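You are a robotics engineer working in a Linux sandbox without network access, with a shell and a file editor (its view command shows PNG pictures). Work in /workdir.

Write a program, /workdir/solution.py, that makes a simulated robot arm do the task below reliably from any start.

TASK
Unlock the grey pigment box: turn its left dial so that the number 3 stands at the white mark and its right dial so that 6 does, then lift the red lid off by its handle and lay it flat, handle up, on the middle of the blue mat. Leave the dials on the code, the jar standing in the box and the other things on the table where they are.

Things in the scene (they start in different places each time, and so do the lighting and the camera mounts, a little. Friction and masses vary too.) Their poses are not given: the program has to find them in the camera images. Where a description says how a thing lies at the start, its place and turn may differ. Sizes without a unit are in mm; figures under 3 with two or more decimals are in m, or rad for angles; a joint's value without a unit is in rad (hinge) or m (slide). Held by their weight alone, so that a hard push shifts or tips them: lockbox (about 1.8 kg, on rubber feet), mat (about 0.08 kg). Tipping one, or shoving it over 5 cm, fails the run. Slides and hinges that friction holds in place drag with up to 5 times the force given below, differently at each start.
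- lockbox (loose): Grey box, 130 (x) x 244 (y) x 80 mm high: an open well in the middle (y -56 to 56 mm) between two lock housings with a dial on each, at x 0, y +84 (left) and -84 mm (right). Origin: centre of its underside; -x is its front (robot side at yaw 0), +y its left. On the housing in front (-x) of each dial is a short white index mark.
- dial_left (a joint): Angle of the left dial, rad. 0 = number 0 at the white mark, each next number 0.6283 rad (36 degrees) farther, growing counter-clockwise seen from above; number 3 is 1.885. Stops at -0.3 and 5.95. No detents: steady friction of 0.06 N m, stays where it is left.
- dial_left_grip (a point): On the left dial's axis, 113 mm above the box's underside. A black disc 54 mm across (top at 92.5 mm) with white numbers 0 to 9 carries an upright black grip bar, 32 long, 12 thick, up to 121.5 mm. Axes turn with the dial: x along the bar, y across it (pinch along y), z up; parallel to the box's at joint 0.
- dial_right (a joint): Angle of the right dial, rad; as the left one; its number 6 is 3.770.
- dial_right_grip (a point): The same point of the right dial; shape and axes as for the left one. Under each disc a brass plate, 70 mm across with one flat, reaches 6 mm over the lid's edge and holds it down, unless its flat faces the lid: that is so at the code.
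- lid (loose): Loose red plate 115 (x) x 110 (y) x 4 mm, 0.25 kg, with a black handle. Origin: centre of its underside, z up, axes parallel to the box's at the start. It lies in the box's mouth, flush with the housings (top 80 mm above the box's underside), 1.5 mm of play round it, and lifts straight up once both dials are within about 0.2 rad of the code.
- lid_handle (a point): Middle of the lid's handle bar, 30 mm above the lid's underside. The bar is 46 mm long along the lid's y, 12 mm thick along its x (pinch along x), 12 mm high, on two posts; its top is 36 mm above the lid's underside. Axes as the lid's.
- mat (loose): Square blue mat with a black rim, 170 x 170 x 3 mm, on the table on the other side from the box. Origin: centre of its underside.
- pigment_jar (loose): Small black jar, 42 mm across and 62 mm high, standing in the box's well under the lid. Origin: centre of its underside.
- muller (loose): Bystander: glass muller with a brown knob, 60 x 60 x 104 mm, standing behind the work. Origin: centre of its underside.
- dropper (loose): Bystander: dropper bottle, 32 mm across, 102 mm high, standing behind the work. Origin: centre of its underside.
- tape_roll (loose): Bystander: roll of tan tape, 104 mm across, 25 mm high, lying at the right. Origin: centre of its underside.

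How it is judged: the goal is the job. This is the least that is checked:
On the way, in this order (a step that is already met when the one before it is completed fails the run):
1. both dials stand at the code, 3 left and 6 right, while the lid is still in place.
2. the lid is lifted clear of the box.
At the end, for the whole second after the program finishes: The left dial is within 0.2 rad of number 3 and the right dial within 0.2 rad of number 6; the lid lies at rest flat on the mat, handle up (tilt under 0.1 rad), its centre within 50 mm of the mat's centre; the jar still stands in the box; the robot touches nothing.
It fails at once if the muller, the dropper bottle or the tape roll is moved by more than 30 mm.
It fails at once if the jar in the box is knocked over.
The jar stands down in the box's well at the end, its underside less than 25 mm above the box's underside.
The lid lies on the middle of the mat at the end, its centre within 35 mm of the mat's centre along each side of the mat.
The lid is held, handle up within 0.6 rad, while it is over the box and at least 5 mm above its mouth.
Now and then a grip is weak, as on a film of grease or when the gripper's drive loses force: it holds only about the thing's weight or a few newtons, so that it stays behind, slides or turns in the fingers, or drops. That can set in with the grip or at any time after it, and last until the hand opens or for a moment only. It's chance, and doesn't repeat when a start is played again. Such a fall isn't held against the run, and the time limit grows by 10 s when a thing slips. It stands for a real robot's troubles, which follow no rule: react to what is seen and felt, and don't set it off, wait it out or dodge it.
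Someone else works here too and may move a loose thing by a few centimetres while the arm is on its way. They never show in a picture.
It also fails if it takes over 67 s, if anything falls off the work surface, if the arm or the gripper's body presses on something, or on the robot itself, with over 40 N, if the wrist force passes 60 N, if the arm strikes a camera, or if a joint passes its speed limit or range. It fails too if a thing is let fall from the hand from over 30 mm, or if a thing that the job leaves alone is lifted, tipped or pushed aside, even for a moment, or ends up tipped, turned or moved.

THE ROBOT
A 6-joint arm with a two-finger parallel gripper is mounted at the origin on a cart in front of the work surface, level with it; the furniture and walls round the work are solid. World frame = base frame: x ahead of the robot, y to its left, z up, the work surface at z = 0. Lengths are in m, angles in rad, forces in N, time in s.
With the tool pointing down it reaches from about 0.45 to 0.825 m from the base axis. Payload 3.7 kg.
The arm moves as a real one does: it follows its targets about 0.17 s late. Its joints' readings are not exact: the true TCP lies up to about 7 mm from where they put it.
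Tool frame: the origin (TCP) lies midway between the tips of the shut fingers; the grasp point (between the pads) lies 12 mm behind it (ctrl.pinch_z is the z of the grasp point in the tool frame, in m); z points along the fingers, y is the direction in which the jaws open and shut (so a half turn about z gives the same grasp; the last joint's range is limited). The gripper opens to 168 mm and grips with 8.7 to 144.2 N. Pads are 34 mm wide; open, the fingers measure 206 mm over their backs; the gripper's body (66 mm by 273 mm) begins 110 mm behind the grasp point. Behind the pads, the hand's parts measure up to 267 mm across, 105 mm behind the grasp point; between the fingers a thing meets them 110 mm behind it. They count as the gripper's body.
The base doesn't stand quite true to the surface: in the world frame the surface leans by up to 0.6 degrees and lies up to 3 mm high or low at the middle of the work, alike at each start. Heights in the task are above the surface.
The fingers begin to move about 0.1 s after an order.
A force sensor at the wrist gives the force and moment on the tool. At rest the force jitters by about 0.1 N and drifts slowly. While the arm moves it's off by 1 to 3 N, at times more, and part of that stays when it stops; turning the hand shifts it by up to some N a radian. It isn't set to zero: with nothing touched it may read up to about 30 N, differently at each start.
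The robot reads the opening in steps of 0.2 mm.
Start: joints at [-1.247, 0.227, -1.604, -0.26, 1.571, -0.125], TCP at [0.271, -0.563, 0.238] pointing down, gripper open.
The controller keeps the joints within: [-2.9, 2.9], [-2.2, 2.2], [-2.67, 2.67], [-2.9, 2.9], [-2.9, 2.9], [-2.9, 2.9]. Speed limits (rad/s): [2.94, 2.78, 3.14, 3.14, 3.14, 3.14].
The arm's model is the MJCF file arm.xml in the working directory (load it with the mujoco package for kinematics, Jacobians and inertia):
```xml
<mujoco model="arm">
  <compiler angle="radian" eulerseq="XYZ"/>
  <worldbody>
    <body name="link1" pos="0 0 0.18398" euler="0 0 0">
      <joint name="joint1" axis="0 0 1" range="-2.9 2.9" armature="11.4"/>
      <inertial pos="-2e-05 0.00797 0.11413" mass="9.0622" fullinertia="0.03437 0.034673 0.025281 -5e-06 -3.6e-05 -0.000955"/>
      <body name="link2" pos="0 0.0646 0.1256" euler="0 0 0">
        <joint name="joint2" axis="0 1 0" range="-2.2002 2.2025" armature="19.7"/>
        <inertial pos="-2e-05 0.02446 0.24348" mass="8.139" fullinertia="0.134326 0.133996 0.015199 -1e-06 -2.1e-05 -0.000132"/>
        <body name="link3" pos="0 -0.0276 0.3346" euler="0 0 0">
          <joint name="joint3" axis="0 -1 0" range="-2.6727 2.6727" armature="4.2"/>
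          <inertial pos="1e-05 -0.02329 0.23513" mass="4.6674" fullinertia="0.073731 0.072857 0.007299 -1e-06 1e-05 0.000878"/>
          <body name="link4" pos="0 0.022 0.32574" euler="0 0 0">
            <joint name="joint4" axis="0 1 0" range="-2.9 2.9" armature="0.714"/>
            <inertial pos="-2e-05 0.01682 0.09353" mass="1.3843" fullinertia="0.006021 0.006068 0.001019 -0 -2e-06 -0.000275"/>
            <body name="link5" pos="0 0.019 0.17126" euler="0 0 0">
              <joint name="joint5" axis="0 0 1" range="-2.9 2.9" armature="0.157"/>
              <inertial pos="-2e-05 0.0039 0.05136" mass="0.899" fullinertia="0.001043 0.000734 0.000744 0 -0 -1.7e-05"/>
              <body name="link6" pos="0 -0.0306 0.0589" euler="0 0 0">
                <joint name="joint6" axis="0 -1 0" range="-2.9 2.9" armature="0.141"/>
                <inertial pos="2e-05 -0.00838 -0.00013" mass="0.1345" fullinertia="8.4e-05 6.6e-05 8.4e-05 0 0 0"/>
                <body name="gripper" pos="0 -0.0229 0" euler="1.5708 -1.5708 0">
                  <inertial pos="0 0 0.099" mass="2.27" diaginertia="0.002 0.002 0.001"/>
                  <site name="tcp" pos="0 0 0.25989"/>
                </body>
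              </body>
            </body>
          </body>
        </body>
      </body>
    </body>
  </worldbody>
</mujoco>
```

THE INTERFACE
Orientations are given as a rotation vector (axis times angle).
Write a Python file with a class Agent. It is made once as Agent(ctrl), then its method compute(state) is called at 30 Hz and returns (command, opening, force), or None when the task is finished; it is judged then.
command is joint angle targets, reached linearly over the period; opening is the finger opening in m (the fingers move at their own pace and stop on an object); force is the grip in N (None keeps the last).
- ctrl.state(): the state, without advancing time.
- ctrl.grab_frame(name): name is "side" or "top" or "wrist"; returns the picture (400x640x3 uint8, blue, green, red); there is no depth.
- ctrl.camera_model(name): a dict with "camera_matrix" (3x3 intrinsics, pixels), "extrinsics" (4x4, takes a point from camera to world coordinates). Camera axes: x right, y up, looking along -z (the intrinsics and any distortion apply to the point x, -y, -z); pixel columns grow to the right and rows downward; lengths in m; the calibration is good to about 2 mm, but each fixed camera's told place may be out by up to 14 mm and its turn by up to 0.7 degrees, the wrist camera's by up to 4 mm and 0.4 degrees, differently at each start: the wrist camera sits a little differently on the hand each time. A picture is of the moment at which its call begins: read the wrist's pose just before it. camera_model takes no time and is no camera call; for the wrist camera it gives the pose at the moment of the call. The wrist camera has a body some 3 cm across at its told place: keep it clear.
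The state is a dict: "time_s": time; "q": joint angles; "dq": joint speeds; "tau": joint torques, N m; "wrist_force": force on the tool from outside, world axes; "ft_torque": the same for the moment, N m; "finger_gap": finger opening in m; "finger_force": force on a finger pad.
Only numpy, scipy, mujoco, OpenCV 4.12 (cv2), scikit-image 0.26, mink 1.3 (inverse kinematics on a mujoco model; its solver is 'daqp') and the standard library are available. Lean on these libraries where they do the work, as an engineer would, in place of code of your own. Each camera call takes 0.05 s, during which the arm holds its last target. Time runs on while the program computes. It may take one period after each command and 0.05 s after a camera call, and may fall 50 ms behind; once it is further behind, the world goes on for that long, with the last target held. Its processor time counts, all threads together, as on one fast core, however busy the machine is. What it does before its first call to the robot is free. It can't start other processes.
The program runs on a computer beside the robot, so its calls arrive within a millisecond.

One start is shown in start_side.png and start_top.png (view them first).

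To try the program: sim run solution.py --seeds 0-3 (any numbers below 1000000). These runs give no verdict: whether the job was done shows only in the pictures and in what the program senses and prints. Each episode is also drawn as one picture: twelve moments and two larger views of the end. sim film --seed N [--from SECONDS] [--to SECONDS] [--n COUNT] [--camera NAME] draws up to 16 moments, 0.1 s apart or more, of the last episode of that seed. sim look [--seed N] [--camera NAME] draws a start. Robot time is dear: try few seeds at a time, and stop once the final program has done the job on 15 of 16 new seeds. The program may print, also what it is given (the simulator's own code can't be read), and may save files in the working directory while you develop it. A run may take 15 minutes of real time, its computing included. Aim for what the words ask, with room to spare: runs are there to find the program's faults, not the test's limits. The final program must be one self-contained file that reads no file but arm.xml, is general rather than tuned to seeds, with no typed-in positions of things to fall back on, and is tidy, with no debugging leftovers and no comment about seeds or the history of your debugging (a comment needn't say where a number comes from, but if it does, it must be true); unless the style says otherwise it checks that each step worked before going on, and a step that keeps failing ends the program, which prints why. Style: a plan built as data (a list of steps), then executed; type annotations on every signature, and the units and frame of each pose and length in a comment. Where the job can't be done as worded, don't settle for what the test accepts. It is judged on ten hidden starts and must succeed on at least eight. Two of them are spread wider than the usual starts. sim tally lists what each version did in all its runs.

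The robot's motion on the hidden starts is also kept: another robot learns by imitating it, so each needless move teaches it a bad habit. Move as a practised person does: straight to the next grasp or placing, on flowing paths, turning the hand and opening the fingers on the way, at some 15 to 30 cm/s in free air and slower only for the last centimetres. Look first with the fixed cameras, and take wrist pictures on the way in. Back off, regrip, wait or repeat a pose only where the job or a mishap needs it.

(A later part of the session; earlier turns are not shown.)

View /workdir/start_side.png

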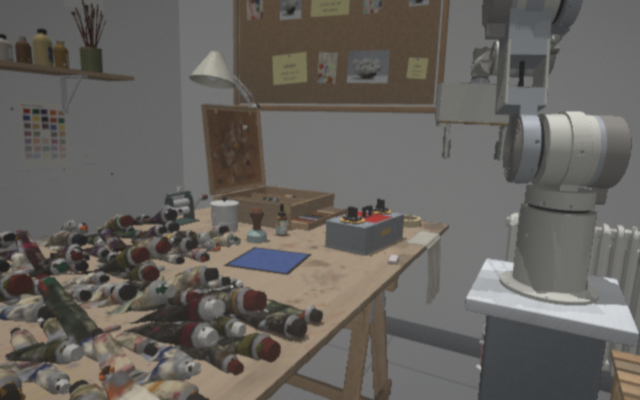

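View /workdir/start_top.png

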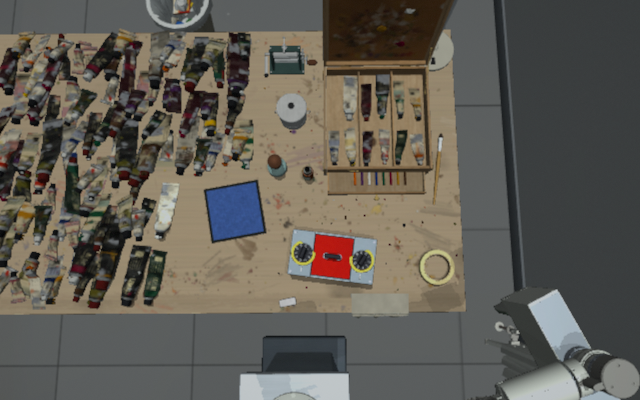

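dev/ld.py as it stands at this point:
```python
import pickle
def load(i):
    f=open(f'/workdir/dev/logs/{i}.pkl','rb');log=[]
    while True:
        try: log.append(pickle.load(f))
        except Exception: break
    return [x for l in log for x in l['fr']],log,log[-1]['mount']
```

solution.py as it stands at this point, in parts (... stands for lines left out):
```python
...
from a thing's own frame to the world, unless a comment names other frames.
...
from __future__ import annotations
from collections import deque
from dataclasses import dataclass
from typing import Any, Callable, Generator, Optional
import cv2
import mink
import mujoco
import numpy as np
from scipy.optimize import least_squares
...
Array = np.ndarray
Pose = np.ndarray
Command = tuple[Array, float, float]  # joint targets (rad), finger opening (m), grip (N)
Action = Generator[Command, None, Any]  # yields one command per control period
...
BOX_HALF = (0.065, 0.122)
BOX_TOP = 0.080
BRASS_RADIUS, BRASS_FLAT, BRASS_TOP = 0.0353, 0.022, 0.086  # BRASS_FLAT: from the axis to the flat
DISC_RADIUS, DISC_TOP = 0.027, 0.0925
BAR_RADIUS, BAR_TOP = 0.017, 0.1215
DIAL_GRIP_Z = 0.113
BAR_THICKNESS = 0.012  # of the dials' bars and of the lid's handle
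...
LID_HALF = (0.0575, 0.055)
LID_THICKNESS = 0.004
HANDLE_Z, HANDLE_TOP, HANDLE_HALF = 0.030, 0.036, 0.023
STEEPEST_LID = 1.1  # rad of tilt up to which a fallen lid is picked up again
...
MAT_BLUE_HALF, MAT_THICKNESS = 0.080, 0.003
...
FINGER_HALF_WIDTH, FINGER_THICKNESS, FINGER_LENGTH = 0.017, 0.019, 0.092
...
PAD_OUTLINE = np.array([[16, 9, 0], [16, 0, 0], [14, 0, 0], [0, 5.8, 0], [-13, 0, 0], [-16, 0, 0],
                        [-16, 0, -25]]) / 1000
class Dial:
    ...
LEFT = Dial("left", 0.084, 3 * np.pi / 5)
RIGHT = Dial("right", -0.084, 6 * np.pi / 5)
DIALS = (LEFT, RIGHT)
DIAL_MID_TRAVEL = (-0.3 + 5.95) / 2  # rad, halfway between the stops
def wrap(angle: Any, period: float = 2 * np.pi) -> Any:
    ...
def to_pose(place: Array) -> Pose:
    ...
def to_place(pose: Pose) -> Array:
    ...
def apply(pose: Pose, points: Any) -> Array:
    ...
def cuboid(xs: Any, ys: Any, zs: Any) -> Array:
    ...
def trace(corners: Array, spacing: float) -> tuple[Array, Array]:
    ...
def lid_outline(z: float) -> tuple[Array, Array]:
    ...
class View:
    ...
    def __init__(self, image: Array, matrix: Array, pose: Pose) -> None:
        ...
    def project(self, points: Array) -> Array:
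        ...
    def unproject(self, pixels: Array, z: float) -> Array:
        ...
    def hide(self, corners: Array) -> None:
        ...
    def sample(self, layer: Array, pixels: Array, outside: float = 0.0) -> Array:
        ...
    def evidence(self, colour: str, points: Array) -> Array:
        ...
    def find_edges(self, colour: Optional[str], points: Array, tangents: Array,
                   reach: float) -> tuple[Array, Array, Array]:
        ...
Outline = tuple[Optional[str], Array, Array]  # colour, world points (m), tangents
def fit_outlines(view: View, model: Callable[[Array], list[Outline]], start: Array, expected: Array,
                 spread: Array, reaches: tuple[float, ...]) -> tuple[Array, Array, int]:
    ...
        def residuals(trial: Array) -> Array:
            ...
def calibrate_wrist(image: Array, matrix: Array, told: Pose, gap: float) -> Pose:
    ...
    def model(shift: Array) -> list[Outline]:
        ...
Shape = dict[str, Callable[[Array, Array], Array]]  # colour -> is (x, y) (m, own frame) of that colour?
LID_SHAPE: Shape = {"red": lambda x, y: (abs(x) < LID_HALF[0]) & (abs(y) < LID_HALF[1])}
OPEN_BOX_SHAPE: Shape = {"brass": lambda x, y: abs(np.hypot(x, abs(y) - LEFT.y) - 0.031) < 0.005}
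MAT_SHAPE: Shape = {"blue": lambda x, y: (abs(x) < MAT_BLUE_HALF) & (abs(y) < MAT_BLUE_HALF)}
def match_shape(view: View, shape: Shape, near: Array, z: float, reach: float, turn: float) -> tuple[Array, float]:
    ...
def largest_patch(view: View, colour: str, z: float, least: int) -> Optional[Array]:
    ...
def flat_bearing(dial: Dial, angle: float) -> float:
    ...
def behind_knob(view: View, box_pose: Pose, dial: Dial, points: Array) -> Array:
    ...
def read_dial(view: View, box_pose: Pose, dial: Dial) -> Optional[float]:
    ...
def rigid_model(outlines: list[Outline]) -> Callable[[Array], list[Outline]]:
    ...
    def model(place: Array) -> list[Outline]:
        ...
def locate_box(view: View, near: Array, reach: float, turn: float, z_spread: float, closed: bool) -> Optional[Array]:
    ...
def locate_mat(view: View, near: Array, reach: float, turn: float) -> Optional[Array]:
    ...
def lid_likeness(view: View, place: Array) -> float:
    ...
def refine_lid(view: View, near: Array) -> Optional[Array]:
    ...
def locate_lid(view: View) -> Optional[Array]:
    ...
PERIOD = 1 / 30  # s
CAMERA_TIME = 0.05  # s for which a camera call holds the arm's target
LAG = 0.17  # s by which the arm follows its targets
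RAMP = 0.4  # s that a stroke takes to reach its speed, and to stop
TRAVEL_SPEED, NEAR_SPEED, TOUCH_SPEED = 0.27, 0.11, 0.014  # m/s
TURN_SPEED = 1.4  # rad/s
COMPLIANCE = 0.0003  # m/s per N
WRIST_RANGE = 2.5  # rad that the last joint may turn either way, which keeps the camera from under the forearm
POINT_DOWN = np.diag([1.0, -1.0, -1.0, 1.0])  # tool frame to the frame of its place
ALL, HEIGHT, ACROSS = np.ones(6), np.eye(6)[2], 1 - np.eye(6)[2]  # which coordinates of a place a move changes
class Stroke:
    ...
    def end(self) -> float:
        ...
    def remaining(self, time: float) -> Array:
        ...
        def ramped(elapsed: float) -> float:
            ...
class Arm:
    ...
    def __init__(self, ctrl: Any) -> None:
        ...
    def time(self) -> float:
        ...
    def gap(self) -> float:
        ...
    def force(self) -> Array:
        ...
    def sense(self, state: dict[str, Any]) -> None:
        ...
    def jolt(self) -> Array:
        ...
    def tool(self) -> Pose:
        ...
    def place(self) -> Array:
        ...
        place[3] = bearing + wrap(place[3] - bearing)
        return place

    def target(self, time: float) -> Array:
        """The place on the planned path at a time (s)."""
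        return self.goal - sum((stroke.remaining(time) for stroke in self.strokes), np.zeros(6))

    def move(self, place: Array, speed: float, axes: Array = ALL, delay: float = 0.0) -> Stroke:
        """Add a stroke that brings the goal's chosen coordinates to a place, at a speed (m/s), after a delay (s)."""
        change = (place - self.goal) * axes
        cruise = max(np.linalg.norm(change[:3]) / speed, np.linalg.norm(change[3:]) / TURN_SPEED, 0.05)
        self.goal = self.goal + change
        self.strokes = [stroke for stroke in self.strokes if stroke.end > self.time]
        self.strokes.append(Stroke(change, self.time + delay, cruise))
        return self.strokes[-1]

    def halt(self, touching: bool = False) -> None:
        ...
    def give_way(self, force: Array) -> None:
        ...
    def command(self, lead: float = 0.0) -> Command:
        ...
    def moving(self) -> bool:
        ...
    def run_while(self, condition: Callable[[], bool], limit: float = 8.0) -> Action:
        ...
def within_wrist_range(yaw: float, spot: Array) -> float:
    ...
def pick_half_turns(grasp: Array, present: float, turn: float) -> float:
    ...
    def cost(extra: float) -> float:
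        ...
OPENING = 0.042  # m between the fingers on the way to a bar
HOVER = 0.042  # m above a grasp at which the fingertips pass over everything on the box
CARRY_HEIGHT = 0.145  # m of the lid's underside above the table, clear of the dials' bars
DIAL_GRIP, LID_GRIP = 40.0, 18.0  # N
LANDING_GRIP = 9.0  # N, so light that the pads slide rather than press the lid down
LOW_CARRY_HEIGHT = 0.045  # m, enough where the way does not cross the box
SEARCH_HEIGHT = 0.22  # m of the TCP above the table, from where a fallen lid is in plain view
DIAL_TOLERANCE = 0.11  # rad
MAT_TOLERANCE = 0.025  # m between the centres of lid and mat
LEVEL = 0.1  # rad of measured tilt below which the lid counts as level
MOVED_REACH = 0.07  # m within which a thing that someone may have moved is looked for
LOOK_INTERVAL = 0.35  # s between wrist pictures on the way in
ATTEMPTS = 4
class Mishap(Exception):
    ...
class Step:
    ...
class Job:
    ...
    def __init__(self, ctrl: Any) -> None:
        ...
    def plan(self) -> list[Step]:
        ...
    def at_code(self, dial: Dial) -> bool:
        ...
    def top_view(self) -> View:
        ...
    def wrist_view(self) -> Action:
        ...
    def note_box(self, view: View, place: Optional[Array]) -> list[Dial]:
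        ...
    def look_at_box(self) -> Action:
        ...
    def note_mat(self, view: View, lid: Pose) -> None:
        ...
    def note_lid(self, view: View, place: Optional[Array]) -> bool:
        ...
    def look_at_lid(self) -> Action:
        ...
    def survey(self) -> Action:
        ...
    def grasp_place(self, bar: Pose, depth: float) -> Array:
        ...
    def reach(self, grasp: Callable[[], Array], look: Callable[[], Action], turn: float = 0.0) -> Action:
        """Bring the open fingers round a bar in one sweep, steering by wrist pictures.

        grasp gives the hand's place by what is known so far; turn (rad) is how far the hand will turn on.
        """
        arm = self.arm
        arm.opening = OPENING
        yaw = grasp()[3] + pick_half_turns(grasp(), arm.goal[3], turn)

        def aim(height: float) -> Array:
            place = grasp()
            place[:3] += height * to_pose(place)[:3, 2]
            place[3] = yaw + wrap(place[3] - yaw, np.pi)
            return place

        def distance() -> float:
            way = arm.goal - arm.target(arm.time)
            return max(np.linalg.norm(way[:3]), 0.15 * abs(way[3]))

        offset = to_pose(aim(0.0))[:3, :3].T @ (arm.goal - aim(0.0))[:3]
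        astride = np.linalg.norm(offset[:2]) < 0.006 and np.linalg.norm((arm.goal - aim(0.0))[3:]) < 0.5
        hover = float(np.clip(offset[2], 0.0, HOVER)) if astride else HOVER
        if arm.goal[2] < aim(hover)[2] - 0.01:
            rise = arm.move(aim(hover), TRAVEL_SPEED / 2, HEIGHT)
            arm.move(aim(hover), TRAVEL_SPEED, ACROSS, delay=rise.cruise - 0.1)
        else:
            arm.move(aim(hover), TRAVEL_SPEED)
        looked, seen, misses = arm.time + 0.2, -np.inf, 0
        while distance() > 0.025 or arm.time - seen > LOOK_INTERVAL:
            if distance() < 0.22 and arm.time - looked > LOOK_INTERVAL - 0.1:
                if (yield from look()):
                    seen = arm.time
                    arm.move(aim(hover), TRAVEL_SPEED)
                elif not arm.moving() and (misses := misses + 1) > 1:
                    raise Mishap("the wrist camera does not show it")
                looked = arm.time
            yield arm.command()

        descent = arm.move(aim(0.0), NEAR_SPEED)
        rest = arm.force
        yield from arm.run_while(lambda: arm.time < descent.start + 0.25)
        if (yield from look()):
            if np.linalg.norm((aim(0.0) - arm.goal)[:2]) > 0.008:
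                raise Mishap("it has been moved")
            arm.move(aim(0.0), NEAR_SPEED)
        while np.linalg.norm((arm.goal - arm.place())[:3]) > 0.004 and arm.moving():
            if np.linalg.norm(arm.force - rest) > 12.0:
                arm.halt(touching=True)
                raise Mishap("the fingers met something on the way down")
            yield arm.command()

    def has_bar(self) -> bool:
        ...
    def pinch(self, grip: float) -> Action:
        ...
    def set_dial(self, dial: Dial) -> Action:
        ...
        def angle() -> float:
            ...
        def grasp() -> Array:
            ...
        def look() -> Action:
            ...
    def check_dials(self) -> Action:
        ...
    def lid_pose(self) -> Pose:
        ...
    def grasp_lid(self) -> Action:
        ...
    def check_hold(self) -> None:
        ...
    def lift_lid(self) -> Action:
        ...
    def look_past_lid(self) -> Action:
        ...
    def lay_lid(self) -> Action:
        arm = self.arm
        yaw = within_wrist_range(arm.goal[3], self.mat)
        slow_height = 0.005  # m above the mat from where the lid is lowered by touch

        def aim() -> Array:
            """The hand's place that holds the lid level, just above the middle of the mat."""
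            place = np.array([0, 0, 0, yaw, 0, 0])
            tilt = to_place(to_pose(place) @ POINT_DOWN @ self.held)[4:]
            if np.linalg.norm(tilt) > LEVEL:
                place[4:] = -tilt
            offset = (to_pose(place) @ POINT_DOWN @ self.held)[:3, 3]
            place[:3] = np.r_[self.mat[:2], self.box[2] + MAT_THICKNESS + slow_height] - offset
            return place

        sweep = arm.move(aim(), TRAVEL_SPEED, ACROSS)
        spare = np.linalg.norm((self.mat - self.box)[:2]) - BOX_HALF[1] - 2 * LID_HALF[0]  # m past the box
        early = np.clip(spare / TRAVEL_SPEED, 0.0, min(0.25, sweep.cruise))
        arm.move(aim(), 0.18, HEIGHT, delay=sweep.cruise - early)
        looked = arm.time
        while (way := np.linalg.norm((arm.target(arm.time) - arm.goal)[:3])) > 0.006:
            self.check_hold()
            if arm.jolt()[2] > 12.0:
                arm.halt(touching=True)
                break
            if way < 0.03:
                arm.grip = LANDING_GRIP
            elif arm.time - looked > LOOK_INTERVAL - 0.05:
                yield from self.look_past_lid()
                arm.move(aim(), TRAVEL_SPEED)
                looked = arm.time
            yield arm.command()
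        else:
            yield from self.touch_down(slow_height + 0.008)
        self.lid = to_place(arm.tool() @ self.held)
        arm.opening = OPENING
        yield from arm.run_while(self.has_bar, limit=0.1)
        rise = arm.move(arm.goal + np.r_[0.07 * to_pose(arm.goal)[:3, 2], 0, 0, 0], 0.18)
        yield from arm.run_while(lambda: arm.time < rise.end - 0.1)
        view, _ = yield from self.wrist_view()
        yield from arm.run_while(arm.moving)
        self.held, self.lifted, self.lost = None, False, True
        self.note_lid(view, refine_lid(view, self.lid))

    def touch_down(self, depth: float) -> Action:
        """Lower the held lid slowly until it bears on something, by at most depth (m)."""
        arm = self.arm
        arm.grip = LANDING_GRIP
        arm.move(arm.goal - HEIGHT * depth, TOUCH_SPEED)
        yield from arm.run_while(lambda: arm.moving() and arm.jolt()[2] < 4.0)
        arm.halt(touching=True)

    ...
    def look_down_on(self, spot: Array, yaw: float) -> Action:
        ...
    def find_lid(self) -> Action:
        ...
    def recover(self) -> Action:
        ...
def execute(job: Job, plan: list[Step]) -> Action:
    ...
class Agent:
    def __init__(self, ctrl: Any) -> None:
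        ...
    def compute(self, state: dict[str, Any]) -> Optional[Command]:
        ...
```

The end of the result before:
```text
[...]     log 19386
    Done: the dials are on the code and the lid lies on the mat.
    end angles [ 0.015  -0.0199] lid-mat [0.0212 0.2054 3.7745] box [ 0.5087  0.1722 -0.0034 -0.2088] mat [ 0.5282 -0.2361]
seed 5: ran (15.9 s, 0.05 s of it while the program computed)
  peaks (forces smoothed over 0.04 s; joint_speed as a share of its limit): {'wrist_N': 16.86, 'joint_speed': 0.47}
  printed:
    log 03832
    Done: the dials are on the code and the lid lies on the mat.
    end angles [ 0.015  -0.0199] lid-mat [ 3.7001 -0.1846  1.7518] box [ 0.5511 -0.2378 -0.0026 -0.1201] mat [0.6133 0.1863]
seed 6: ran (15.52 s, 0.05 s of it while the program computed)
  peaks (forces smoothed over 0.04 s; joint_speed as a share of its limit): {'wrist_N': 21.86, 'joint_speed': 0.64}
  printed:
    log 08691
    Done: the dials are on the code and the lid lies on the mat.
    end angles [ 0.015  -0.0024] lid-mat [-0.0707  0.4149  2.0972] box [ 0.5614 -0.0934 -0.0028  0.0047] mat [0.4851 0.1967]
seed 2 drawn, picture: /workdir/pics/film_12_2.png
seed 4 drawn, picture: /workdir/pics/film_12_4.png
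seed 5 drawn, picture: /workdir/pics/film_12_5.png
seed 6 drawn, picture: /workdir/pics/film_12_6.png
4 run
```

```bash
cd /workdir; cat > dev/plot.py <<'E'
import sys,numpy as np,cv2
from ld import load
rows=[]
for i in sys.argv[1:]:
    fr,log,_=load(i);t=np.array([l['st']['time_s'] for l in log]);P=np.array([l['place'] for l in log]);F=np.array([l['st']['wrist_force'] for l in log]);F-=F[0]
    W=1800;im=np.full((400,W,3),255,'u1');sc=W/max(t[-1],17)
    def pl(y,c,tt=t):cv2.polylines(im,[np.c_[tt*sc,y].astype('i4')],0,c,1,cv2.LINE_AA)
    v=np.linalg.norm(np.diff(P[:,:3],axis=0),axis=1)/np.diff(t)
    for y in(200,50,320):cv2.line(im,(0,y),(W,y),(200,200,200))
    pl(200-v*500,(0,0,0),t[1:]);pl(200-P[:,2]*700,(255,0,0));pl(200-abs(np.diff(P[:,3]))/np.diff(t)*60,(0,150,255),t[1:])
    pl(200-np.array([l['st']['finger_gap'] for l in log])*1000,(0,160,0));pl(200-np.array([l['st']['finger_force'] for l in log]),(200,0,200))
    for k,c in enumerate([(0,0,255),(0,160,0),(255,0,0)]):pl(320-F[:,k]*4,c)
    for f in fr:cv2.circle(im,(int(f[1]['time_s']*sc),210),3,(0,0,0),-1)
    for s in range(int(t[-1])+1):cv2.putText(im,str(s),(int(s*sc),230),0,.4,(0,0,0))
    cv2.putText(im,i,(5,20),0,.6,(0,0,0));rows.append(im)
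cv2.imwrite('/workdir/dev/a.png',np.vstack(rows))
E
python dev/plot.py 00640 19386 03832 08691
```

View /workdir/dev/a.png

View /workdir/pics/film_12_5.png

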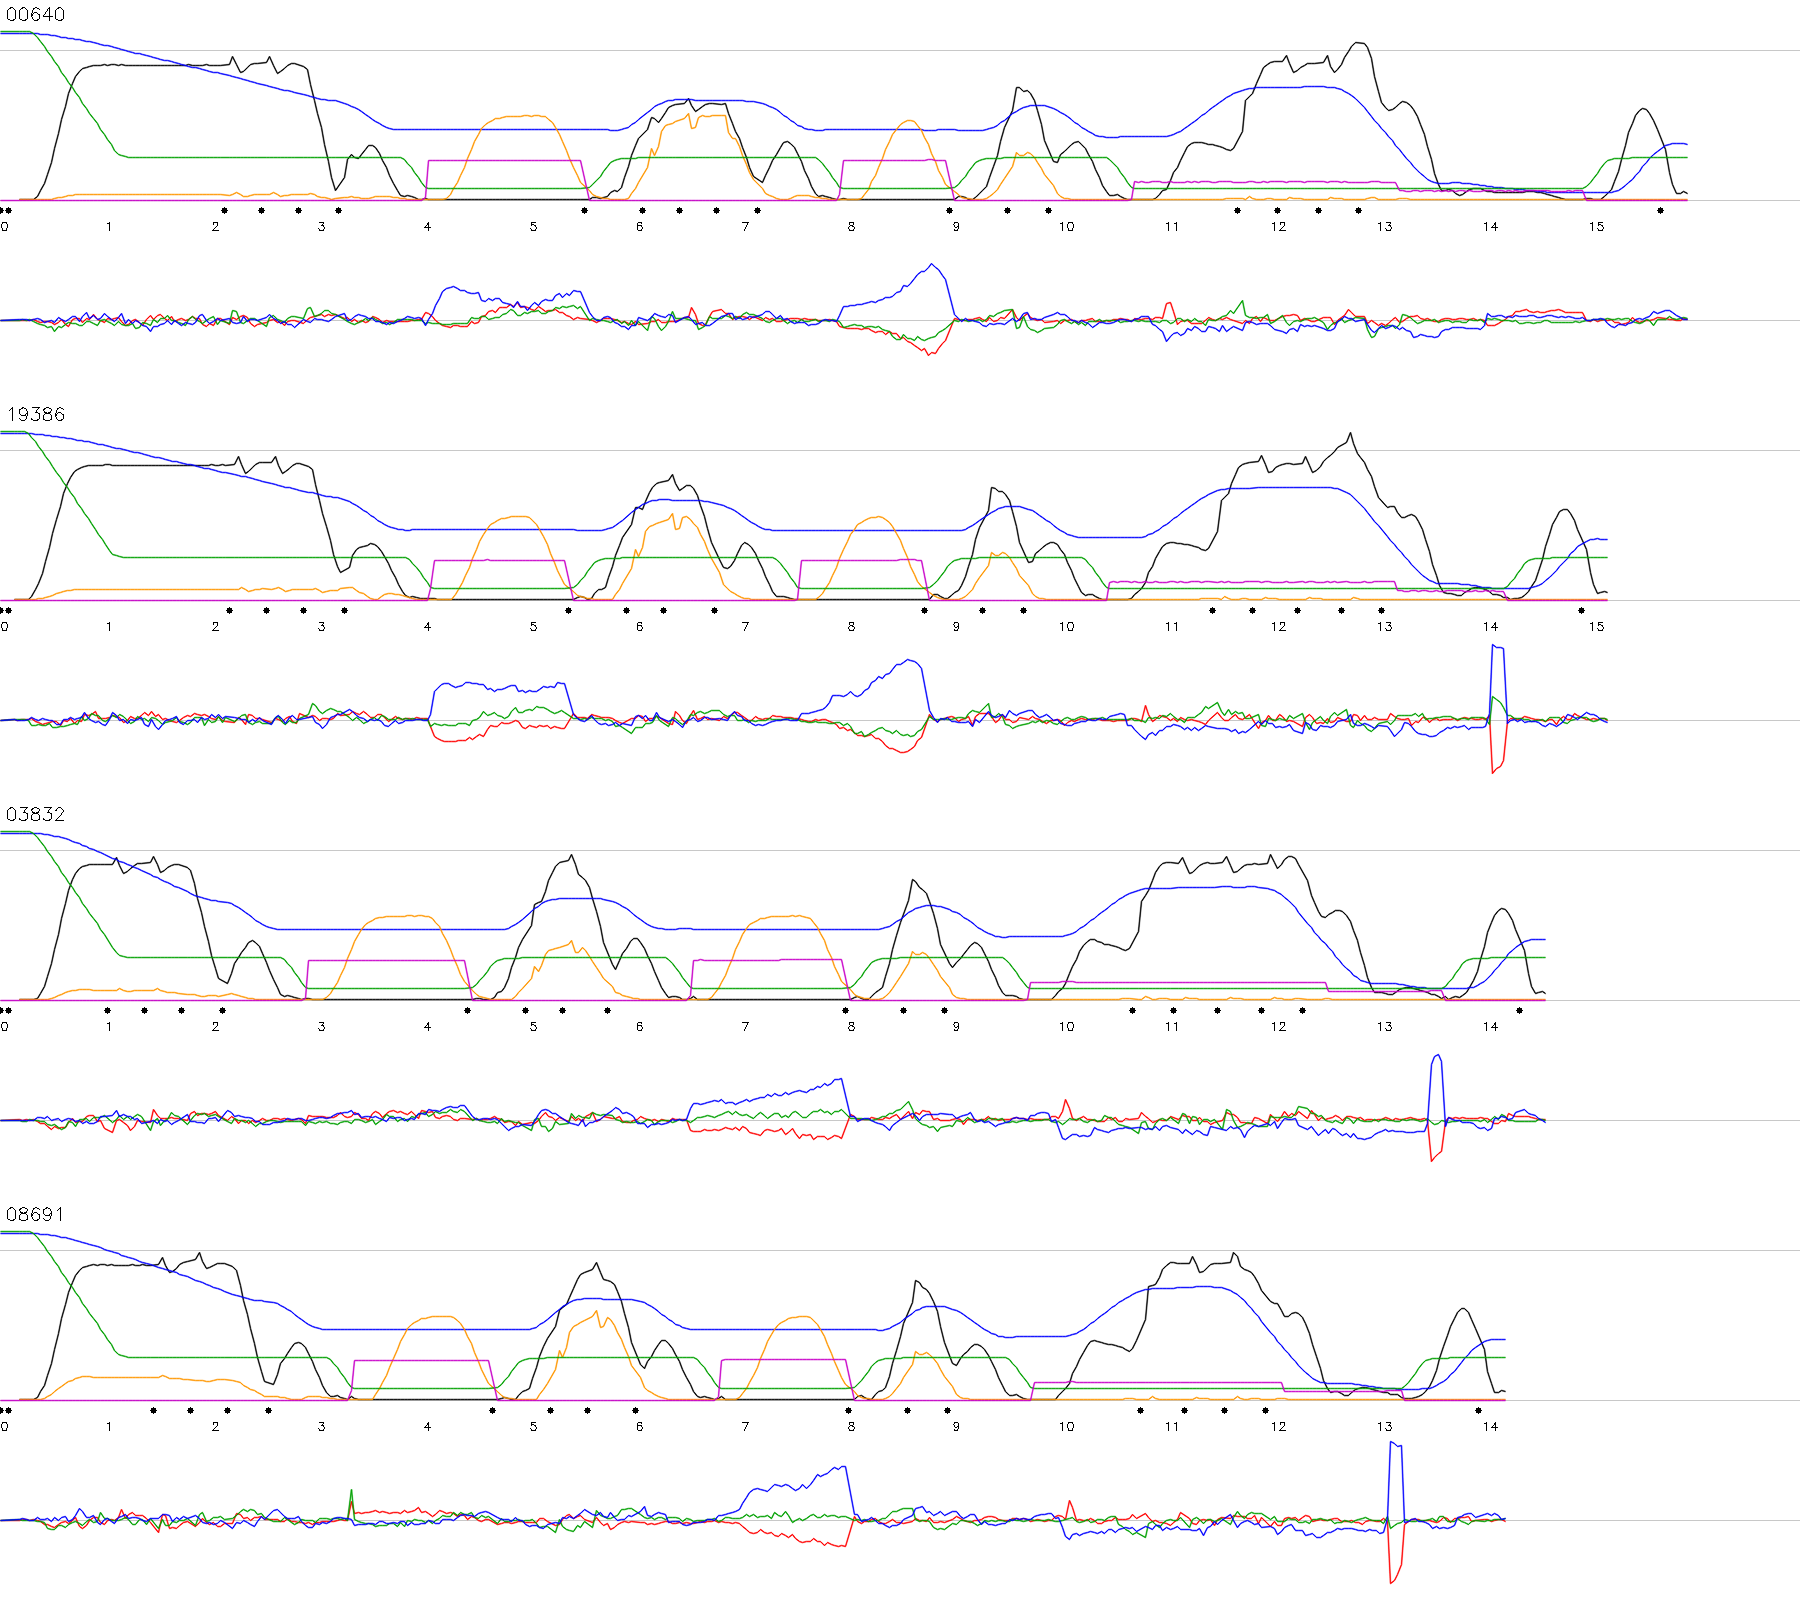

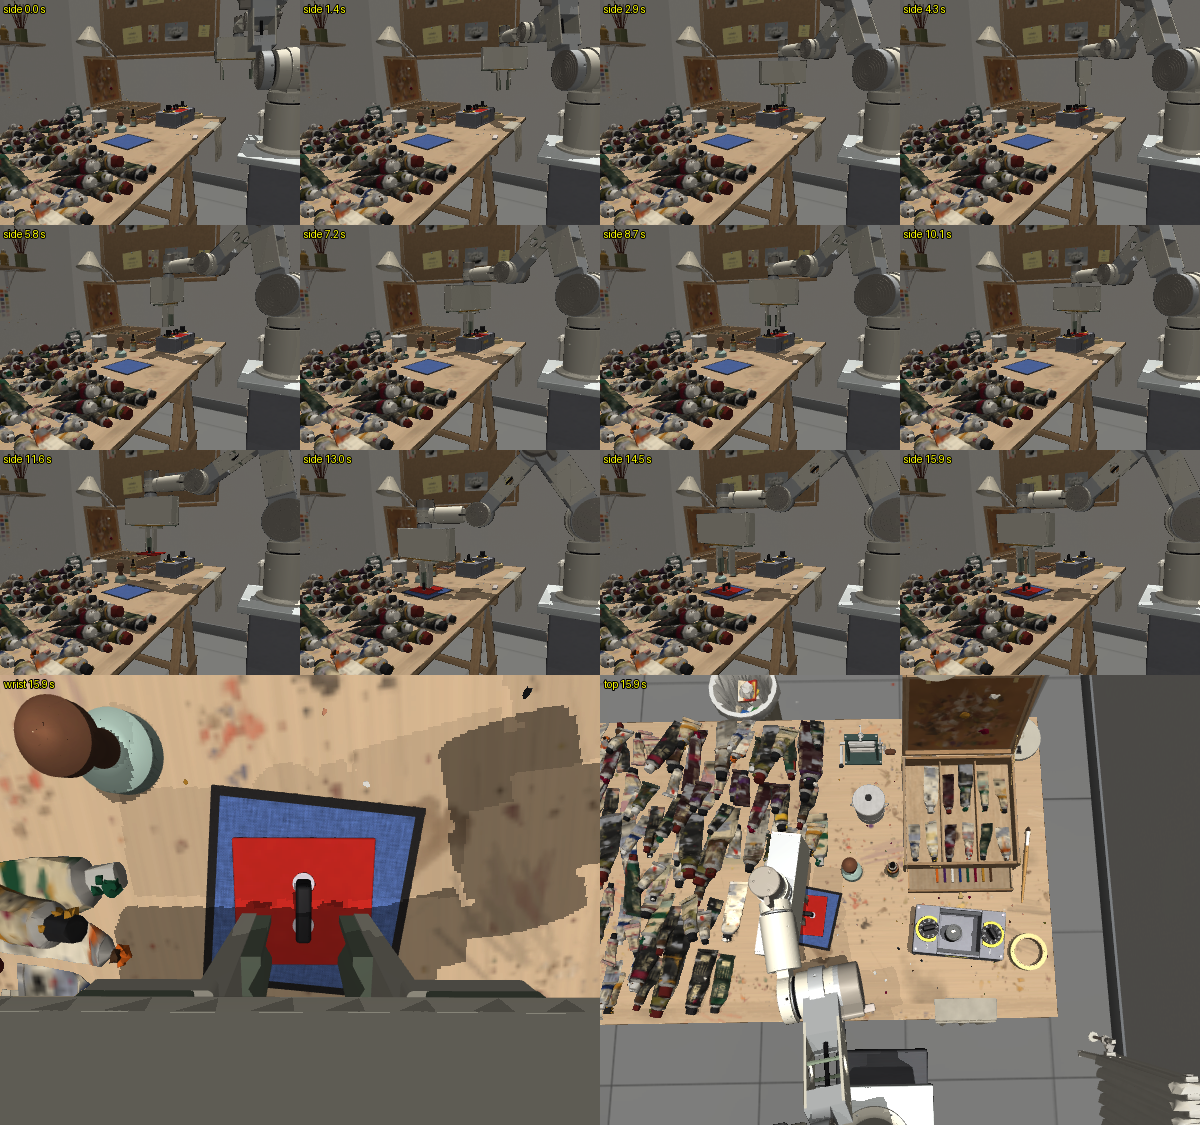

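```bash
cd /workdir; python - <<'E'
s=open('solution.py').read()
def rep(a,b):
    global s
    assert s.count(a)==1,(s.count(a),a);s=s.replace(a,b)
rep('''        def distance() -> float:
            way = arm.goal - arm.target(arm.time)
            return max(np.linalg.norm(way[:3]), 0.15 * abs(way[3]))

''','')
rep("while distance() > 0.025 or","while arm.way_left(0.3) > 0.004 or")
rep("if distance() < 0.22 and","if arm.way_left() < 0.22 and")
rep('''    def move(self''','''    def way_left(self, ahead: float = 0.0) -> float:
        """How far (m) the planned path is from its goal, ahead (s) from now; a turn counts at the fingers' backs."""
        way = self.goal - self.target(self.time + ahead)
        return max(np.linalg.norm(way[:3]), 0.04 * np.linalg.norm(way[3:]))

    def move(self''')
rep("while (way := np.linalg.norm((arm.target(arm.time) - arm.goal)[:3])) > 0.006:","while arm.way_left() > 0.006:")
rep("if way < 0.03:","if arm.way_left() < 0.03:")
rep("arm.jolt()[2] < 4.0","arm.jolt()[2] < 3.0")
open('solution.py','w').write(s)
E
cat > dev/drop.py <<'E'

_B=Agent
class Agent(_B):
    t0=None
    def compute(s,st):
        r=super().compute(st);j=s.job
        if s.t0 is None and j.lifted and np.linalg.norm(j.arm.place()[:2]-j.box[:2])>DROP_AT: s.t0=st['time_s'];print('drop',s.t0)
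        if r is not None and s.t0 is not None and st['time_s']<s.t0+0.13: r=(r[0],0.0155,r[2])
        return r
E
cat > dev/godrop.sh <<'E'
cd /workdir; (cat solution.py dev/logger.py; echo "DROP_AT=$2"; cat dev/drop.py) > dev/try.py; sim run dev/try.py --seeds $1
E
sh dev/godrop.sh 7 0.15
```

```text
seed 7: ran (18.58 s, 0.05 s of it while the program computed)
  peaks (forces smoothed over 0.04 s; joint_speed as a share of its limit): {'wrist_N': 18.28, 'joint_speed': 0.56}
  printed:
    log 04623
    drop 10.5
    10.8 s, lay the lid on the mat: the lid has slipped from the fingers.
    Done: the dials are on the code and the lid lies on the mat.
    end angles [ 0.015  -0.0199] lid-mat [ 3.3016 -0.5542  2.4089] box [ 0.4606 -0.183  -0.0031 -0.1494] mat [0.546  0.2233]
seed 7 drawn, picture: /workdir/pics/film_13_7.png
1 run
```

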